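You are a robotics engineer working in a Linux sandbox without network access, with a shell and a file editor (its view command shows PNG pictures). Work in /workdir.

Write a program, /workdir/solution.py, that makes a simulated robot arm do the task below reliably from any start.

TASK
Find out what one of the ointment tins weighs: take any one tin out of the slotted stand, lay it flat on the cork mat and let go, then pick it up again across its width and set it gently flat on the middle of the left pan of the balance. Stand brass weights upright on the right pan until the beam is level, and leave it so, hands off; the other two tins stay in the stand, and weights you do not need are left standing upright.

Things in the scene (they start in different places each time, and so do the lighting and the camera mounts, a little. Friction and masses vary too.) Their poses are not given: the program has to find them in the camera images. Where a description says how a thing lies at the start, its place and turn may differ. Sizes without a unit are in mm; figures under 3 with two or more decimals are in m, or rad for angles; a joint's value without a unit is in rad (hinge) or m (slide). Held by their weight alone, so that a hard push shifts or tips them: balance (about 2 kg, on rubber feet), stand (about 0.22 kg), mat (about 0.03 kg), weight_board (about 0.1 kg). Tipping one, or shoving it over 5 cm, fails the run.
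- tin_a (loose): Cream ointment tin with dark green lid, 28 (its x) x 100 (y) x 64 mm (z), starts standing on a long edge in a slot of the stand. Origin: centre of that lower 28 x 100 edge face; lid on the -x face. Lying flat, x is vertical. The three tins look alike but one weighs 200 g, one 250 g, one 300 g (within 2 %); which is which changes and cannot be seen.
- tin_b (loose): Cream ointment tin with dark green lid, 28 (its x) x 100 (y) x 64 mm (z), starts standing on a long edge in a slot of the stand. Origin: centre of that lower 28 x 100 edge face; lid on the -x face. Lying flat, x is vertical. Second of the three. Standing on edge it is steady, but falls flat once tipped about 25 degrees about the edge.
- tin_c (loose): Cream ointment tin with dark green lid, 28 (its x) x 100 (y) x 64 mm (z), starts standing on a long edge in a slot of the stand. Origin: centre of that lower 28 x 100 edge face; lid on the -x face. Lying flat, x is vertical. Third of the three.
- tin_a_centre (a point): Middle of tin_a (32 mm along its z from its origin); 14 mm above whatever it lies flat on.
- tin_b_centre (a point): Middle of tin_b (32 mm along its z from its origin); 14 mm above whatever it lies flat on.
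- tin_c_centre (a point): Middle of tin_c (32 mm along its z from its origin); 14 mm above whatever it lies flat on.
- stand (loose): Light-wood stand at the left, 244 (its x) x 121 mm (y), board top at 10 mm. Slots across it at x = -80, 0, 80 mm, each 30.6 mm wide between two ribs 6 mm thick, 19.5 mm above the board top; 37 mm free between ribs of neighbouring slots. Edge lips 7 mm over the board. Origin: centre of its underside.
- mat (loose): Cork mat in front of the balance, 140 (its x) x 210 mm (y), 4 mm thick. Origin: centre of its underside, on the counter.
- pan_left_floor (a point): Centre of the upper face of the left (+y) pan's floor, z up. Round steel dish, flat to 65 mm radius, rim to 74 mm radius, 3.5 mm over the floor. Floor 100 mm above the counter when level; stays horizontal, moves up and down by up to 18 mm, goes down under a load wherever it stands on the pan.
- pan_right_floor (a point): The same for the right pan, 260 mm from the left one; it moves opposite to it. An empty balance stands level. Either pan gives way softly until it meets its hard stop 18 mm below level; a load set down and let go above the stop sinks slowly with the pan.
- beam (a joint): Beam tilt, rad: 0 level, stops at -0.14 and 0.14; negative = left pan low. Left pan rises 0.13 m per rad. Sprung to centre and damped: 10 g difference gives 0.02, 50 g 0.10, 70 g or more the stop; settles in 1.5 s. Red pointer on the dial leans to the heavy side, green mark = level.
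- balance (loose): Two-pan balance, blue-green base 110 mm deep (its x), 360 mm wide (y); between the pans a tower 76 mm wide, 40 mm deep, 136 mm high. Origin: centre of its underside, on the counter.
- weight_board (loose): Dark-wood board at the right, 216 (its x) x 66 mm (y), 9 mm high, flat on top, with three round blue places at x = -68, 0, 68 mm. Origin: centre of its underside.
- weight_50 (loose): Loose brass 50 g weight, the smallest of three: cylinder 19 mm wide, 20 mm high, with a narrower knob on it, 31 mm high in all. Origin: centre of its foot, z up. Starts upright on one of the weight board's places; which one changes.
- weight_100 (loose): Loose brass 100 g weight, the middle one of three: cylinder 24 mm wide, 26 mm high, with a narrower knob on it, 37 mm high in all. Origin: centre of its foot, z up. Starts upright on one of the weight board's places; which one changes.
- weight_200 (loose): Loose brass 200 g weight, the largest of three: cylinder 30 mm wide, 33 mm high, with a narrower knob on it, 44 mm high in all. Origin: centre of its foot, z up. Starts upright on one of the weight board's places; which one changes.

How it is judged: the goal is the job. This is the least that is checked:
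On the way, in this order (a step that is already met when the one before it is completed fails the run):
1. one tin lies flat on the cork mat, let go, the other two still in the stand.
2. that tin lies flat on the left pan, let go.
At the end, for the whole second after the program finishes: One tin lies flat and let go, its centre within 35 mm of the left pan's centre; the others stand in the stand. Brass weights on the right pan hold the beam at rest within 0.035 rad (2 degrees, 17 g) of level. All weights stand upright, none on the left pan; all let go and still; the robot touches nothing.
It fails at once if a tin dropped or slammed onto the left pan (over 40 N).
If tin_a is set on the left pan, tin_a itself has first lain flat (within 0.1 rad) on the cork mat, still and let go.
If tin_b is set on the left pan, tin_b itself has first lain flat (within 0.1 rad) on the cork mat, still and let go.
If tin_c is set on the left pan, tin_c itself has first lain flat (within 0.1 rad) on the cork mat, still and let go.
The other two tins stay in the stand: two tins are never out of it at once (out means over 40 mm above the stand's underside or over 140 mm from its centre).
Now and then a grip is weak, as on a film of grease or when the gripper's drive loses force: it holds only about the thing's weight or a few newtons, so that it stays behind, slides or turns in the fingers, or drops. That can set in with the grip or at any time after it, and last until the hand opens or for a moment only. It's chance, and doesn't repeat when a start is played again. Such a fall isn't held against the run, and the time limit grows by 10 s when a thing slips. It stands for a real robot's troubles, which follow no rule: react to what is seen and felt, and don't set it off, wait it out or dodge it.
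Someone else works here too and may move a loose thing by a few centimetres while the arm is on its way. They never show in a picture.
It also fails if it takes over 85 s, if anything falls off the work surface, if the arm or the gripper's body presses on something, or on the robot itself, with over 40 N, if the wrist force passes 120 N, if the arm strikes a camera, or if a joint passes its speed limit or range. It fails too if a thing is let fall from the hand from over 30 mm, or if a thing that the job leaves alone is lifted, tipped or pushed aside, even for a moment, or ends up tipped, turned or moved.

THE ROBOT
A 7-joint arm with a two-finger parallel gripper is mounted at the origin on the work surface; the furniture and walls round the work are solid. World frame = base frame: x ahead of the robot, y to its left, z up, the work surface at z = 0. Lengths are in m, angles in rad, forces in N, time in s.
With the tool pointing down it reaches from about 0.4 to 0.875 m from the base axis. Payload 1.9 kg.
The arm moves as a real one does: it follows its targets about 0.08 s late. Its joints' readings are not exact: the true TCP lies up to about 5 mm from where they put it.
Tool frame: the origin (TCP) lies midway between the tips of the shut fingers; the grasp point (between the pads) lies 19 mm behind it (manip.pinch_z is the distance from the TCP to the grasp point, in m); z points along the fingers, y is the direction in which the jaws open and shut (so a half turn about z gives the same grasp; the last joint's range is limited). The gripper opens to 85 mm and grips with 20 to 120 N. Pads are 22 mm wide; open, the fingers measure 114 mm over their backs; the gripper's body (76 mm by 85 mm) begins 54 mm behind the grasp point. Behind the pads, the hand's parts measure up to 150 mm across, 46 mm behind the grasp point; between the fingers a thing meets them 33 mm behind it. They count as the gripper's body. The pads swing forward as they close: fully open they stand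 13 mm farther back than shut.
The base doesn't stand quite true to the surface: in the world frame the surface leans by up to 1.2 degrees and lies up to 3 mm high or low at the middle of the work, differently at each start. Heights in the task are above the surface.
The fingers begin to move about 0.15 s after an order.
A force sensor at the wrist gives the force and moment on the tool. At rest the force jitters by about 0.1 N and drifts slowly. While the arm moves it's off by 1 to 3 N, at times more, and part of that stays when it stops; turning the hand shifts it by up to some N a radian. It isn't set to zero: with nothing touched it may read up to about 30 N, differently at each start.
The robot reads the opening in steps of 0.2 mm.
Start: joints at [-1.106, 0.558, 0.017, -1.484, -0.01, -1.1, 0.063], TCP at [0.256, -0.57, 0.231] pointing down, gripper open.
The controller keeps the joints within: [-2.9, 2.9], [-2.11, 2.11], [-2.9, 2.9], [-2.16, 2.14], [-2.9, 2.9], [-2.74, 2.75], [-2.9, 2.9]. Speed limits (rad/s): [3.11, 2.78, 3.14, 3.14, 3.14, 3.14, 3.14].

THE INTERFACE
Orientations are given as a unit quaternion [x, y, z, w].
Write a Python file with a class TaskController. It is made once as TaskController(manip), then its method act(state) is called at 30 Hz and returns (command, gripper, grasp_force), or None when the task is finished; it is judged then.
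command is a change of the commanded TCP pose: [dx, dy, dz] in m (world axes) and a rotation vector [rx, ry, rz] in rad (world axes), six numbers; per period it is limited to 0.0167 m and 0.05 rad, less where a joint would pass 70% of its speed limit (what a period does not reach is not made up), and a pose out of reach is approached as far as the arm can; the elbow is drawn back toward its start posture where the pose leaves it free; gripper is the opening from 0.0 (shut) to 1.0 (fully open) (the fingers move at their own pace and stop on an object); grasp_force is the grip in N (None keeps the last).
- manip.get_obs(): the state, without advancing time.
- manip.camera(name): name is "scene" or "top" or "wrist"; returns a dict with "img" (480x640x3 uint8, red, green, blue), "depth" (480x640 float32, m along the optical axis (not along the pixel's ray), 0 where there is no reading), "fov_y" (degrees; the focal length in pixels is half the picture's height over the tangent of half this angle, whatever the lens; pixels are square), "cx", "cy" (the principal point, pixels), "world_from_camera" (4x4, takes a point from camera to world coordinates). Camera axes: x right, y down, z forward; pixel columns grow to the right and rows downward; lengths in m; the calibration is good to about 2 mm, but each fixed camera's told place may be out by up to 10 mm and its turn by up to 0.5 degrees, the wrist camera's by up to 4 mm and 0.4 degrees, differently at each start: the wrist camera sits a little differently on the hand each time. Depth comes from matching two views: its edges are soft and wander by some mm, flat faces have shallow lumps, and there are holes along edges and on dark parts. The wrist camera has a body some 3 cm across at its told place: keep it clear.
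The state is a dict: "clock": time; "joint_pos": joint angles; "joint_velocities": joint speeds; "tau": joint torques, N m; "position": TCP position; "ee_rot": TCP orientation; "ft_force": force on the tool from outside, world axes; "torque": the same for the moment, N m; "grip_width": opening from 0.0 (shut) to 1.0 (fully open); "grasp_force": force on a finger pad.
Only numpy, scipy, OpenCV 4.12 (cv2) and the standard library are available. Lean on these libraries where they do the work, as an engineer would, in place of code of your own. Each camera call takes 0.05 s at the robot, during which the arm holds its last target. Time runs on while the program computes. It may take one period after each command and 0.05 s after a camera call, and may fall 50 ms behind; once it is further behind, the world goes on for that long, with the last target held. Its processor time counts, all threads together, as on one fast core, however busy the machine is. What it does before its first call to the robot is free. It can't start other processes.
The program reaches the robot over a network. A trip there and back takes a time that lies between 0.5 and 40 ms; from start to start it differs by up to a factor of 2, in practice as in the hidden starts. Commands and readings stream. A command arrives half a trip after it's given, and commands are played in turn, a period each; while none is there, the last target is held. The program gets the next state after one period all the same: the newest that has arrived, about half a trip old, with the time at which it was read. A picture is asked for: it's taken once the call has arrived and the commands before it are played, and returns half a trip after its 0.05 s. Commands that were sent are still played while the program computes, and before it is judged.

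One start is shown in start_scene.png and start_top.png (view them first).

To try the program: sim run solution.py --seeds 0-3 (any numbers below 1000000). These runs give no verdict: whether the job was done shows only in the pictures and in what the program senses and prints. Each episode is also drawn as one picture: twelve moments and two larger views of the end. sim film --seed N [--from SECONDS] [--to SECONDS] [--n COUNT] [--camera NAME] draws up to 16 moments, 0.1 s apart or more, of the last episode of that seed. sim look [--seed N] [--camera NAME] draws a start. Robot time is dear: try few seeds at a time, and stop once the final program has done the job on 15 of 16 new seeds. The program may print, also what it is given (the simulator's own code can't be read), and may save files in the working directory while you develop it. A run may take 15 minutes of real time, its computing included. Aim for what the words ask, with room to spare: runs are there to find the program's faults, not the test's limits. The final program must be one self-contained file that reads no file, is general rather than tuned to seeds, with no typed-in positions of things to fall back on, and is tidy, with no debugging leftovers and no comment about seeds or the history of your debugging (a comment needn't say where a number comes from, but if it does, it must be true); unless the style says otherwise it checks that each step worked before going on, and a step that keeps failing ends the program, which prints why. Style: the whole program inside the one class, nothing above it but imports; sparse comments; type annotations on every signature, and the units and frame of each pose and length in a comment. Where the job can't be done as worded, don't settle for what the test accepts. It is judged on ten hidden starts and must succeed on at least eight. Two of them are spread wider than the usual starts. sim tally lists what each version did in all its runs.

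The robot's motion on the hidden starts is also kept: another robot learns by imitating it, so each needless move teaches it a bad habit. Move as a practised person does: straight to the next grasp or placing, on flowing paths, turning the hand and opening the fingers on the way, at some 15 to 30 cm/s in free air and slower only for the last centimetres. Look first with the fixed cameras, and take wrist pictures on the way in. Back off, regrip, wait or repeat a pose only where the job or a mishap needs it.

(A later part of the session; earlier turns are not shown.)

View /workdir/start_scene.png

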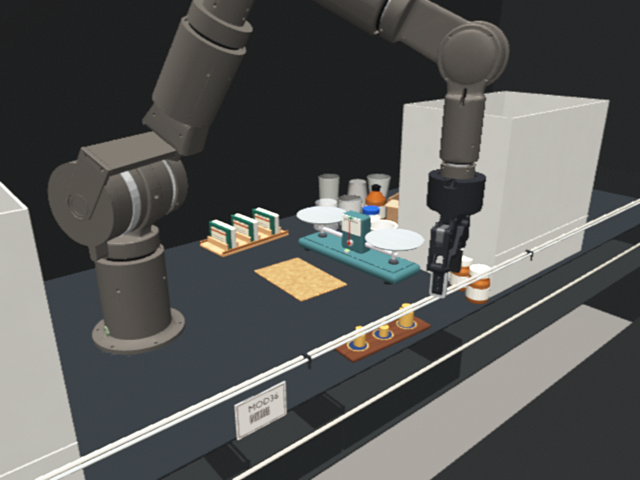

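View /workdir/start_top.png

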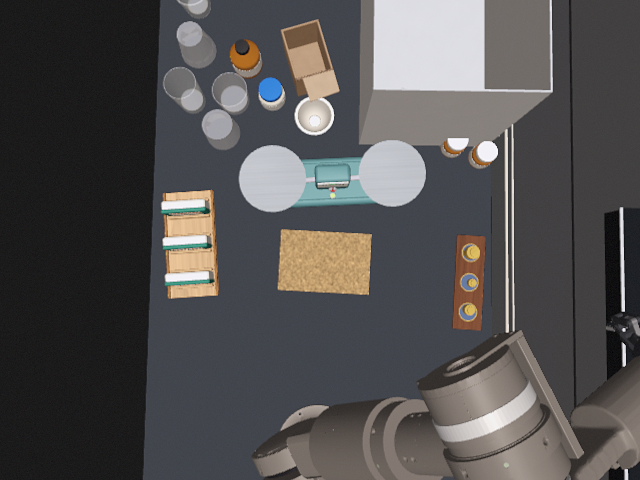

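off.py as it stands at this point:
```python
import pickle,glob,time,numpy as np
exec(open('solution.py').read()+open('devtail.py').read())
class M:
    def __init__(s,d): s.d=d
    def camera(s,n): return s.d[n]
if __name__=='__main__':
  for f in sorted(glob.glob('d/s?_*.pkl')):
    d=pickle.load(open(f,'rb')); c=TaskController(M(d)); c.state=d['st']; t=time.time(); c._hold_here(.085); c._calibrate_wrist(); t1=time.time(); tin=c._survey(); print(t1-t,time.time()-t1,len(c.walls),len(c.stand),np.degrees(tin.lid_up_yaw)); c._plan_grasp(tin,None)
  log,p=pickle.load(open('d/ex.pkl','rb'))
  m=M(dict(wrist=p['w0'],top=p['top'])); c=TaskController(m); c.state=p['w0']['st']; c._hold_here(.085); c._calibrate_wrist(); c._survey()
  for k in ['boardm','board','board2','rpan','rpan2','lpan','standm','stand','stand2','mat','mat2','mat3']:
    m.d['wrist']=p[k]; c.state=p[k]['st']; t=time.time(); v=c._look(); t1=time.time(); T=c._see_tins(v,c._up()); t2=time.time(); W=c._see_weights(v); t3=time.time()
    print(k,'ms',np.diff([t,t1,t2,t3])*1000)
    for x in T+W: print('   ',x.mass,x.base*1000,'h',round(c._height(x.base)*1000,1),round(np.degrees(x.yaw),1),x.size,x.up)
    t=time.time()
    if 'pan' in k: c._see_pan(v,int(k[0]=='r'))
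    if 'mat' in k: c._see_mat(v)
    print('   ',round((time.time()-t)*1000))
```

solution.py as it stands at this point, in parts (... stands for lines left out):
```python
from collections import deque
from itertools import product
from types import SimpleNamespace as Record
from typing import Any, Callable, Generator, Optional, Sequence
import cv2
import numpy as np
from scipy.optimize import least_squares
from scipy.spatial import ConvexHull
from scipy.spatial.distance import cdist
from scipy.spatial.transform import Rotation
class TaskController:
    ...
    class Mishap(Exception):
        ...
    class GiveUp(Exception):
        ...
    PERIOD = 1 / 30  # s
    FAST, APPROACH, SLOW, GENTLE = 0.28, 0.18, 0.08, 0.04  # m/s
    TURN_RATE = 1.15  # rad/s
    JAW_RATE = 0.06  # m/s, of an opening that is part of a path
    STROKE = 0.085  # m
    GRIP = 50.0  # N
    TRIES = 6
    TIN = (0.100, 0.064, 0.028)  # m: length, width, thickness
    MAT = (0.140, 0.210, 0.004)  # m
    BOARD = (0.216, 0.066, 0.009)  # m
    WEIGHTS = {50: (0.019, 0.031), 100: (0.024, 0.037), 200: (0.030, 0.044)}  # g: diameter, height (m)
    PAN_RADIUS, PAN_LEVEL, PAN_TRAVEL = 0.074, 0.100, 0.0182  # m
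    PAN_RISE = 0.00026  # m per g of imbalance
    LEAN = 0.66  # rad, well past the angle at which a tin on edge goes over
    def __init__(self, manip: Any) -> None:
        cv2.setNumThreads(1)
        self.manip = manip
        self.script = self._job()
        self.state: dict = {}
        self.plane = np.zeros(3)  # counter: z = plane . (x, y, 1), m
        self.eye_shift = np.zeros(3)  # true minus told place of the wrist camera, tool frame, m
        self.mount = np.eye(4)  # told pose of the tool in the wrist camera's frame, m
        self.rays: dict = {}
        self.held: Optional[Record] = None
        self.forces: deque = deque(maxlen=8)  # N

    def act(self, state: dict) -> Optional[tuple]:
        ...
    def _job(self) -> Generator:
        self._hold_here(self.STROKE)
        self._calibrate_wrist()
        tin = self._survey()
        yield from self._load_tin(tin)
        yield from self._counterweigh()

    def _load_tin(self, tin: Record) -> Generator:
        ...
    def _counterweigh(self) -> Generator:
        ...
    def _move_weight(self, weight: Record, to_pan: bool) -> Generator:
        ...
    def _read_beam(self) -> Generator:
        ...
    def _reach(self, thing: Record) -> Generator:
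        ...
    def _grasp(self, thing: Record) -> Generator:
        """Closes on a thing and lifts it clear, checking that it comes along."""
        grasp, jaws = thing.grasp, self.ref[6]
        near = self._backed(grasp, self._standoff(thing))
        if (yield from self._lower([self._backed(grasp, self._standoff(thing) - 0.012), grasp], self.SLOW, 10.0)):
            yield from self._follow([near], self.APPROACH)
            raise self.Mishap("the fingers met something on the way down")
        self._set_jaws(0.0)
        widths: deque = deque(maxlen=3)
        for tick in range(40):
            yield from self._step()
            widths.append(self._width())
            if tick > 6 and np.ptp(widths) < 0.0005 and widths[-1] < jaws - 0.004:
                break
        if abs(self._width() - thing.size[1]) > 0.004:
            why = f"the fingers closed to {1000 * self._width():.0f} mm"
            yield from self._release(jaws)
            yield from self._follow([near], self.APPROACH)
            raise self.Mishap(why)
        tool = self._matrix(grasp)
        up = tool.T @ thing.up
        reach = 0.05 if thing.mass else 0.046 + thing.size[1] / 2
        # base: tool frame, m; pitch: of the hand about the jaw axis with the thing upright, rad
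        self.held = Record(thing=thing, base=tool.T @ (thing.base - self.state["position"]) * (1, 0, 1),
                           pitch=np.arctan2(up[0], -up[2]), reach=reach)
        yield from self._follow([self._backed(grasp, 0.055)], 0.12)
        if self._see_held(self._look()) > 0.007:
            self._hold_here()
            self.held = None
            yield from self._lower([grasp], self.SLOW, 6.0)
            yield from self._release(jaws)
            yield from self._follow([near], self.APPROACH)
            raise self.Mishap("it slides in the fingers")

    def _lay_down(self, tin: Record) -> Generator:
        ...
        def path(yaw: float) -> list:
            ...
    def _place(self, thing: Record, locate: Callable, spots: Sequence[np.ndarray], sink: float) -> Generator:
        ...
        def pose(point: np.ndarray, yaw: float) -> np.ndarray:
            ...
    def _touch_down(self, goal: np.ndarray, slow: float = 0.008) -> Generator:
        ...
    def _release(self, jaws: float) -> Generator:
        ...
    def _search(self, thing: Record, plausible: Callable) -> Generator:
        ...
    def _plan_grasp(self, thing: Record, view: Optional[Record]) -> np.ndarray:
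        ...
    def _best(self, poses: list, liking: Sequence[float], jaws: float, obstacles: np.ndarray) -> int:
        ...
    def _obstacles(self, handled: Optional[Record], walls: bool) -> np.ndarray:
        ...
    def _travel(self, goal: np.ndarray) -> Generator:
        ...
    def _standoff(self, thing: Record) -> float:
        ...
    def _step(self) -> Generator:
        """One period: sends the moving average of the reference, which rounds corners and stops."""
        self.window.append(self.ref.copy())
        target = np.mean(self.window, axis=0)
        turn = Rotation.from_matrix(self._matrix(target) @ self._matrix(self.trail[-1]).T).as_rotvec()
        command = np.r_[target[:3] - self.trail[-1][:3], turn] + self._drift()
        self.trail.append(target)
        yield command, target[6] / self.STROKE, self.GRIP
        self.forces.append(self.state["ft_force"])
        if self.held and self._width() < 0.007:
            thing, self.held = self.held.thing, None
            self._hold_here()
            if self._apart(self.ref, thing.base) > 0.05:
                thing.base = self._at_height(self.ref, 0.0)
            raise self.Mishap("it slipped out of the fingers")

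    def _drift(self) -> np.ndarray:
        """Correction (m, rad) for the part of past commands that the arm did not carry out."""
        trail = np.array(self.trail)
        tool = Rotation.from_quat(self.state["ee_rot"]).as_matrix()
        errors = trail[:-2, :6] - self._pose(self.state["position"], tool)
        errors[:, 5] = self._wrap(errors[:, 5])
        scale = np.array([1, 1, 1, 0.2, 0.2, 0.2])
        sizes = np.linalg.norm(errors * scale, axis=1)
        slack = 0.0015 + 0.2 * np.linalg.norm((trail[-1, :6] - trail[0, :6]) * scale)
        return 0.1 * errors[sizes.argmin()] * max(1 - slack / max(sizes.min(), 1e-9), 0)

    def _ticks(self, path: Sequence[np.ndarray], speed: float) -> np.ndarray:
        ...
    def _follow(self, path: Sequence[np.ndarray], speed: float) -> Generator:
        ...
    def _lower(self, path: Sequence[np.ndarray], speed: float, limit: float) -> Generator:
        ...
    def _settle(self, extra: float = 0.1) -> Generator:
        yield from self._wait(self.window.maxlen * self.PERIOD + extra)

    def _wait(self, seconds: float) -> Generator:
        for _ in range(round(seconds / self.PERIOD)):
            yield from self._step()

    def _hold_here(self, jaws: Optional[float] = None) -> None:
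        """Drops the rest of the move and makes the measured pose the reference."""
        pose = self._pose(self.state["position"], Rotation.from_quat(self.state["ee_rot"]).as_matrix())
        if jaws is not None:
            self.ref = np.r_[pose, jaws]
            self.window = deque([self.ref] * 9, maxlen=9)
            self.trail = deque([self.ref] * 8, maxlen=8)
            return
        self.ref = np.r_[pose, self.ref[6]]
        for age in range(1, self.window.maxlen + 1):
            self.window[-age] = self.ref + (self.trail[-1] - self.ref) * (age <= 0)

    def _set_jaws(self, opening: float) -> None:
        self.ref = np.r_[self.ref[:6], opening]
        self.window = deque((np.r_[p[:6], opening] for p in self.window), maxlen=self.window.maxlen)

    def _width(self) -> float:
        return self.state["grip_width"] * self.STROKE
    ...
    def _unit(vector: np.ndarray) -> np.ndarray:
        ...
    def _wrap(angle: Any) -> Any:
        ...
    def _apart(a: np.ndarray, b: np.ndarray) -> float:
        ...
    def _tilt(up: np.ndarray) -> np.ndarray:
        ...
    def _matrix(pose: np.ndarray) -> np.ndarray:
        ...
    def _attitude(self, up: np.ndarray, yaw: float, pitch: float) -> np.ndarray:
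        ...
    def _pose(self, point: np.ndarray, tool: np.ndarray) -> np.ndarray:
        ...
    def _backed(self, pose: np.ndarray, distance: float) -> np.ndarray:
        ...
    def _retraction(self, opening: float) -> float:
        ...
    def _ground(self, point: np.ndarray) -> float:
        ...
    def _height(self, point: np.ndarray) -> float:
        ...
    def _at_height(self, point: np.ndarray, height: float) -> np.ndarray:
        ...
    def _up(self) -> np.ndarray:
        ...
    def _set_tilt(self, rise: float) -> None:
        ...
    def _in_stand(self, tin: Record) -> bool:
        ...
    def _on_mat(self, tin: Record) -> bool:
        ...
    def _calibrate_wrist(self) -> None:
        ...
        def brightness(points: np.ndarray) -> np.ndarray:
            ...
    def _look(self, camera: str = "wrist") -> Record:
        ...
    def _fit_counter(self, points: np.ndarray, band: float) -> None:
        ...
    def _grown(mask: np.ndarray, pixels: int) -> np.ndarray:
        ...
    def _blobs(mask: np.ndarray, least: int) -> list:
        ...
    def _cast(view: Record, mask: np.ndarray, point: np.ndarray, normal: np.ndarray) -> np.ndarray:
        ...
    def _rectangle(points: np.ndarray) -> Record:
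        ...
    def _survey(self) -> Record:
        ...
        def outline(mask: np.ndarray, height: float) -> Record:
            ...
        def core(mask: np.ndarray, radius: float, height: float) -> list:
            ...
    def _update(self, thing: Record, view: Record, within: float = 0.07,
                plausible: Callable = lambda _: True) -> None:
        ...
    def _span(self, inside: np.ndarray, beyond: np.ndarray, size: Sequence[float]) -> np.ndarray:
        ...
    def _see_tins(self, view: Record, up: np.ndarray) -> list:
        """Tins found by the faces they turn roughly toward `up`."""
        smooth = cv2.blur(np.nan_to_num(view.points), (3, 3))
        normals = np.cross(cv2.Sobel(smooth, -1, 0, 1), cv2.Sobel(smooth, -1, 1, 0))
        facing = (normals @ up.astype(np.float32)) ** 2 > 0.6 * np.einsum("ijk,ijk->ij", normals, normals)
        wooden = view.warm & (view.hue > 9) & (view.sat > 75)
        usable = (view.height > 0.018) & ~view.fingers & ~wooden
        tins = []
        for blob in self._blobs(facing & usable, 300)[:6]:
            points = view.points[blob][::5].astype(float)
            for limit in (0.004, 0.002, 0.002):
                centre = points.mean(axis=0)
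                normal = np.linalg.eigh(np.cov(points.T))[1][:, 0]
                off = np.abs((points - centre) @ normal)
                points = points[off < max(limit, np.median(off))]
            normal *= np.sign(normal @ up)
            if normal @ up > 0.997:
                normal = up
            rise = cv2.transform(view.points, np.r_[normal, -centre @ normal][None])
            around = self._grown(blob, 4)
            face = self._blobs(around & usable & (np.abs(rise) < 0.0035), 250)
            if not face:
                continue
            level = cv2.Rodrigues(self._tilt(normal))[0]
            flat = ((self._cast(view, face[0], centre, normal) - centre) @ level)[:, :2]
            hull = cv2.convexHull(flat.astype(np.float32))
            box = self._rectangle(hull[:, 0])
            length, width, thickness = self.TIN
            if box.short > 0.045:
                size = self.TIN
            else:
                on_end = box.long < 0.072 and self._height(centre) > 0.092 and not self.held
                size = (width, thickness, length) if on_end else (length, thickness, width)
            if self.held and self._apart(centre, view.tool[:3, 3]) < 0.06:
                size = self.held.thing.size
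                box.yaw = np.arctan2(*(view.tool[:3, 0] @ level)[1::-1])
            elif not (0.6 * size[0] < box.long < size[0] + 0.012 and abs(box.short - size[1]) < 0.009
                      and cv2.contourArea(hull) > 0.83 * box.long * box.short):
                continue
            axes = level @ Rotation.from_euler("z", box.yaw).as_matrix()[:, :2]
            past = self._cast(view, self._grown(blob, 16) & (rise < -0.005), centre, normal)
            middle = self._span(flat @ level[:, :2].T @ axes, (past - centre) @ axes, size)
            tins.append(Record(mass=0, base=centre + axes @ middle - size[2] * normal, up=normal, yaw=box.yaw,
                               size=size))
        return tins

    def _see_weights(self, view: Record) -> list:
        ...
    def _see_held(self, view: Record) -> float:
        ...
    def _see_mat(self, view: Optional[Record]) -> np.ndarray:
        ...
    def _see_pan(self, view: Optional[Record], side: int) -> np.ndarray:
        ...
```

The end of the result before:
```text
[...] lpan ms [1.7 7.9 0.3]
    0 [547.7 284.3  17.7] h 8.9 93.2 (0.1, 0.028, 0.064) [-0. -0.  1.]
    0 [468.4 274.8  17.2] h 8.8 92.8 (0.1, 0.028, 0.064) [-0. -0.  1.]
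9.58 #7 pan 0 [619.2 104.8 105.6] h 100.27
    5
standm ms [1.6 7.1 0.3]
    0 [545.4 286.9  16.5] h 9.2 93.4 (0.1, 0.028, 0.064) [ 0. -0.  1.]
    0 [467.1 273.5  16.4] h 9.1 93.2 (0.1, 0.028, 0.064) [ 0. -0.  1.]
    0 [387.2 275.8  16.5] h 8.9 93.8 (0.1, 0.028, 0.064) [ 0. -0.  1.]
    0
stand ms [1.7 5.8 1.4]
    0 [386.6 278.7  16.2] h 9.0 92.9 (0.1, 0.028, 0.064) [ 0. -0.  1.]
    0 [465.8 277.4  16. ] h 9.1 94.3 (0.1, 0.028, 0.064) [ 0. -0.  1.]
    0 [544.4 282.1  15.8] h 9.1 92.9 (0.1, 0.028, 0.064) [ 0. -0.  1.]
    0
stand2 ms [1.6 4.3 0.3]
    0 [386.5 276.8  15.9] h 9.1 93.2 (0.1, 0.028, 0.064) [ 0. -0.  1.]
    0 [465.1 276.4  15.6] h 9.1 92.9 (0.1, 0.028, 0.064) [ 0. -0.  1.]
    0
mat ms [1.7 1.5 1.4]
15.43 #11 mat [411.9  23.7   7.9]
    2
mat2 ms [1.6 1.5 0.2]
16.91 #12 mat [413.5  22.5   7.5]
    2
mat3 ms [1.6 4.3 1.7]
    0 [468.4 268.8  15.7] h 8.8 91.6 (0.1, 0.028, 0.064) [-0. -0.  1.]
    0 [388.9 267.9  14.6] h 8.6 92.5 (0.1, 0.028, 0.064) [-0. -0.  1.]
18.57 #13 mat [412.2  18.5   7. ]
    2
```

```bash
cd /workdir; python3 - <<'E'
s=open('solution.py').read()
def rep(a,b,n=1):
    global s
    assert s.count(a)==n,(a,s.count(a)); s=s.replace(a,b)
a=s.index('    def _hold_here'); b=s.index('    def _set_jaws')
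s=s[:a]+'''    def _halt(self, pose: np.ndarray) -> None:
        """Drops the rest of the move and stays at `pose`."""
        self.ref = np.r_[pose[:6], self.ref[6]]
        self.window.extend([self.ref] * self.window.maxlen)

    def _measured(self) -> np.ndarray:
        return self._pose(self.state["position"], Rotation.from_quat(self.state["ee_rot"]).as_matrix())

'''+s[b:]
rep('''        self._hold_here(self.STROKE)
''','''        self._halt(self._measured())
        self.trail.extend(self.window)
''')
rep('''        self.forces: deque''','''        self.ref = np.r_[np.zeros(6), self.STROKE]  # pose and jaw opening (m) being asked for
        self.window: deque = deque(maxlen=9)  # latest references
        self.trail: deque = deque(maxlen=8)  # latest targets sent
        self.forces: deque''')
rep('''            self._hold_here()
            self.held = None''','''            self._halt(self.trail[-1])
            self.held = None''')
rep('''None
            self._hold_here()''','''None
            self._halt(self.trail[-1])''')
rep("self._hold_here()","self._halt(self._measured())")
rep('''        tool = Rotation.from_quat(self.state["ee_rot"]).as_matrix()
        errors = trail[:-2, :6] - self._pose(self.state["position"], tool)
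''','''        errors = trail[:-2, :6] - self._measured()
''')
rep('''        height = cv2.inpaint(np.nan_to_num(view.height), np.isnan(view.height).astype(np.uint8), 1, cv2.INPAINT_NS) \\
            if False else view.height
''','''        height = view.height
''')
rep("for limit in (0.004, 0.002, 0.002):","for limit in (0.003, 0.0015, 0.001, 0.001):")
rep('''size=size))
        return tins''','''size=size))
        return [tin for tin in tins if self._height(tin.base) > -0.008]''')
open('solution.py','w').write(s)
E
sed -i 's/c._hold_here(.085)/c._halt(c._measured())/' off.py
cat > r.sh <<'E'
#!/bin/bash
cat solution.py devtail.py $2 > dev.py; sim run dev.py --seeds $1
E
chmod +x r.sh; python3 off.py | grep -A3 '^stand '; ./r.sh 0
```

```text
stand ms [1.6 6.1 1.4]
    0 [386.6 278.7  16.2] h 9.0 92.9 (0.1, 0.028, 0.064) [ 0. -0.  1.]
    0 [465.8 277.4  16. ] h 9.1 94.3 (0.1, 0.028, 0.064) [ 0. -0.  1.]
    0 [544.4 282.1  15.9] h 9.1 92.9 (0.1, 0.028, 0.064) [ 0. -0.  1.]
seed 0: stopped at 12.67 s: the force at the wrist passed 120 N (12.67 s)
  peaks (forces smoothed over 0.04 s; joint_speed as a share of its limit): {'wrist_N': 121.87, 'joint_speed': 0.7}
  printed:
    0.00 #0 eye [ 1.8 -3.   2.8]
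    0.00 #1 mat [413.   20.4  16.3] pans [ 627.3  102.2  113.2  593.1 -157.5  110.6] tin [396.7 273.8  24.8] {50: array([ 556., -332.,   18.]), 100: array([ 421., -327.,   18.]), 200: array([ 488., -329.,   18.])}
    0.00 #1 plan [396.7 273.5  57.9] [ 0.6 -0.  92.2]
    3.23 #2 see 0 [386.1 275.5  16.3] h 9.1 yaw 93.4 tilt 0.0 (0.1, 0.028, 0.064) tcp [382.6 198.1 192.3]
    3.23 #2 plan [386.1 275.   49.4] [ 0.9  0.1 93.4]
    3.86 #3 see 0 [386.5 276.3  15.9] h 9.1 yaw 92.4 tilt 0.0 (0.1, 0.028, 0.064) tcp [391.2 278.1 145.2]
    4.92 #3 lowered False err [-0.2 -0.6  0.9] dF [ 0.1 -0.1 -0.5] att [ 0.9  0.1 93.4]
    5.85 #4 held moved 0.5 [ 1.8  0.  34.4] pitch 0.1 w 27.3 f 49.4
    7.31 #5 mat [410.7  21.5   7.2]
    7.31 #5 held moved 0.0 [ 1.8  0.  34.4] pitch 0.1 w 27.3 f 49.5
    8.44 #5 lowered False err [ 0.9 -0.3  1.4] dF [ 0. -0. -0.] att [37.7  8.  12.8]
    9.61 #5 plan [409.4  21.1   9. ] [-1.7 10.8 12.9]
    10.51 #6 see 0 [413.3  23.7   7.6] h 4.2 yaw 12.5 tilt 0.0 (0.1, 0.064, 0.028) tcp [419.5  25.5  62.1]
    10.51 #6 plan [415.5  24.2  10.5] [  5.4 -19.7  12.3]
    11.11 #7 see 0 [412.4  22.8   7.8] h 4.1 yaw 12.7 tilt 0.0 (0.1, 0.064, 0.028) tcp [415.8  23.8  59.1]
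    12.07 #7 lowered False err [ -6.2 -11.7   3.1] dF [-0.4 -0.3 -2.7] att [  5.4 -19.7  12.3]
seed 0 drawn, picture: /workdir/pics/film_8_0.png
1 run
```

View /workdir/pics/film_8_0.png

```bash
cd /workdir; sim film --seed 0 --from 8.2 --to 12.6 --n 16 --camera wrist
```

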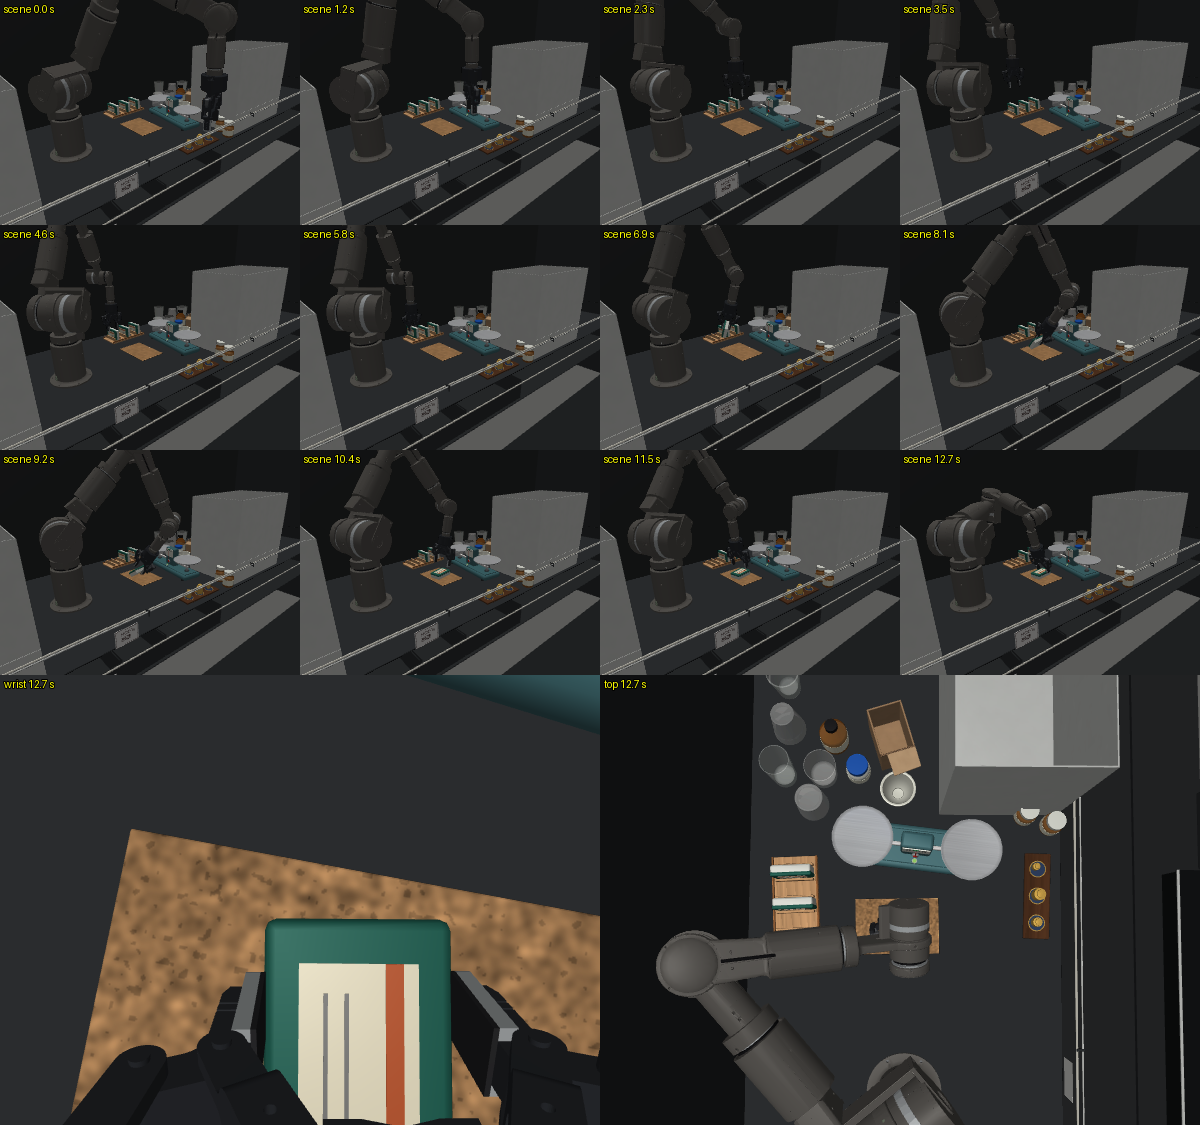

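```text
picture: /workdir/pics/part_0_0.png
```

View /workdir/pics/part_0_0.png

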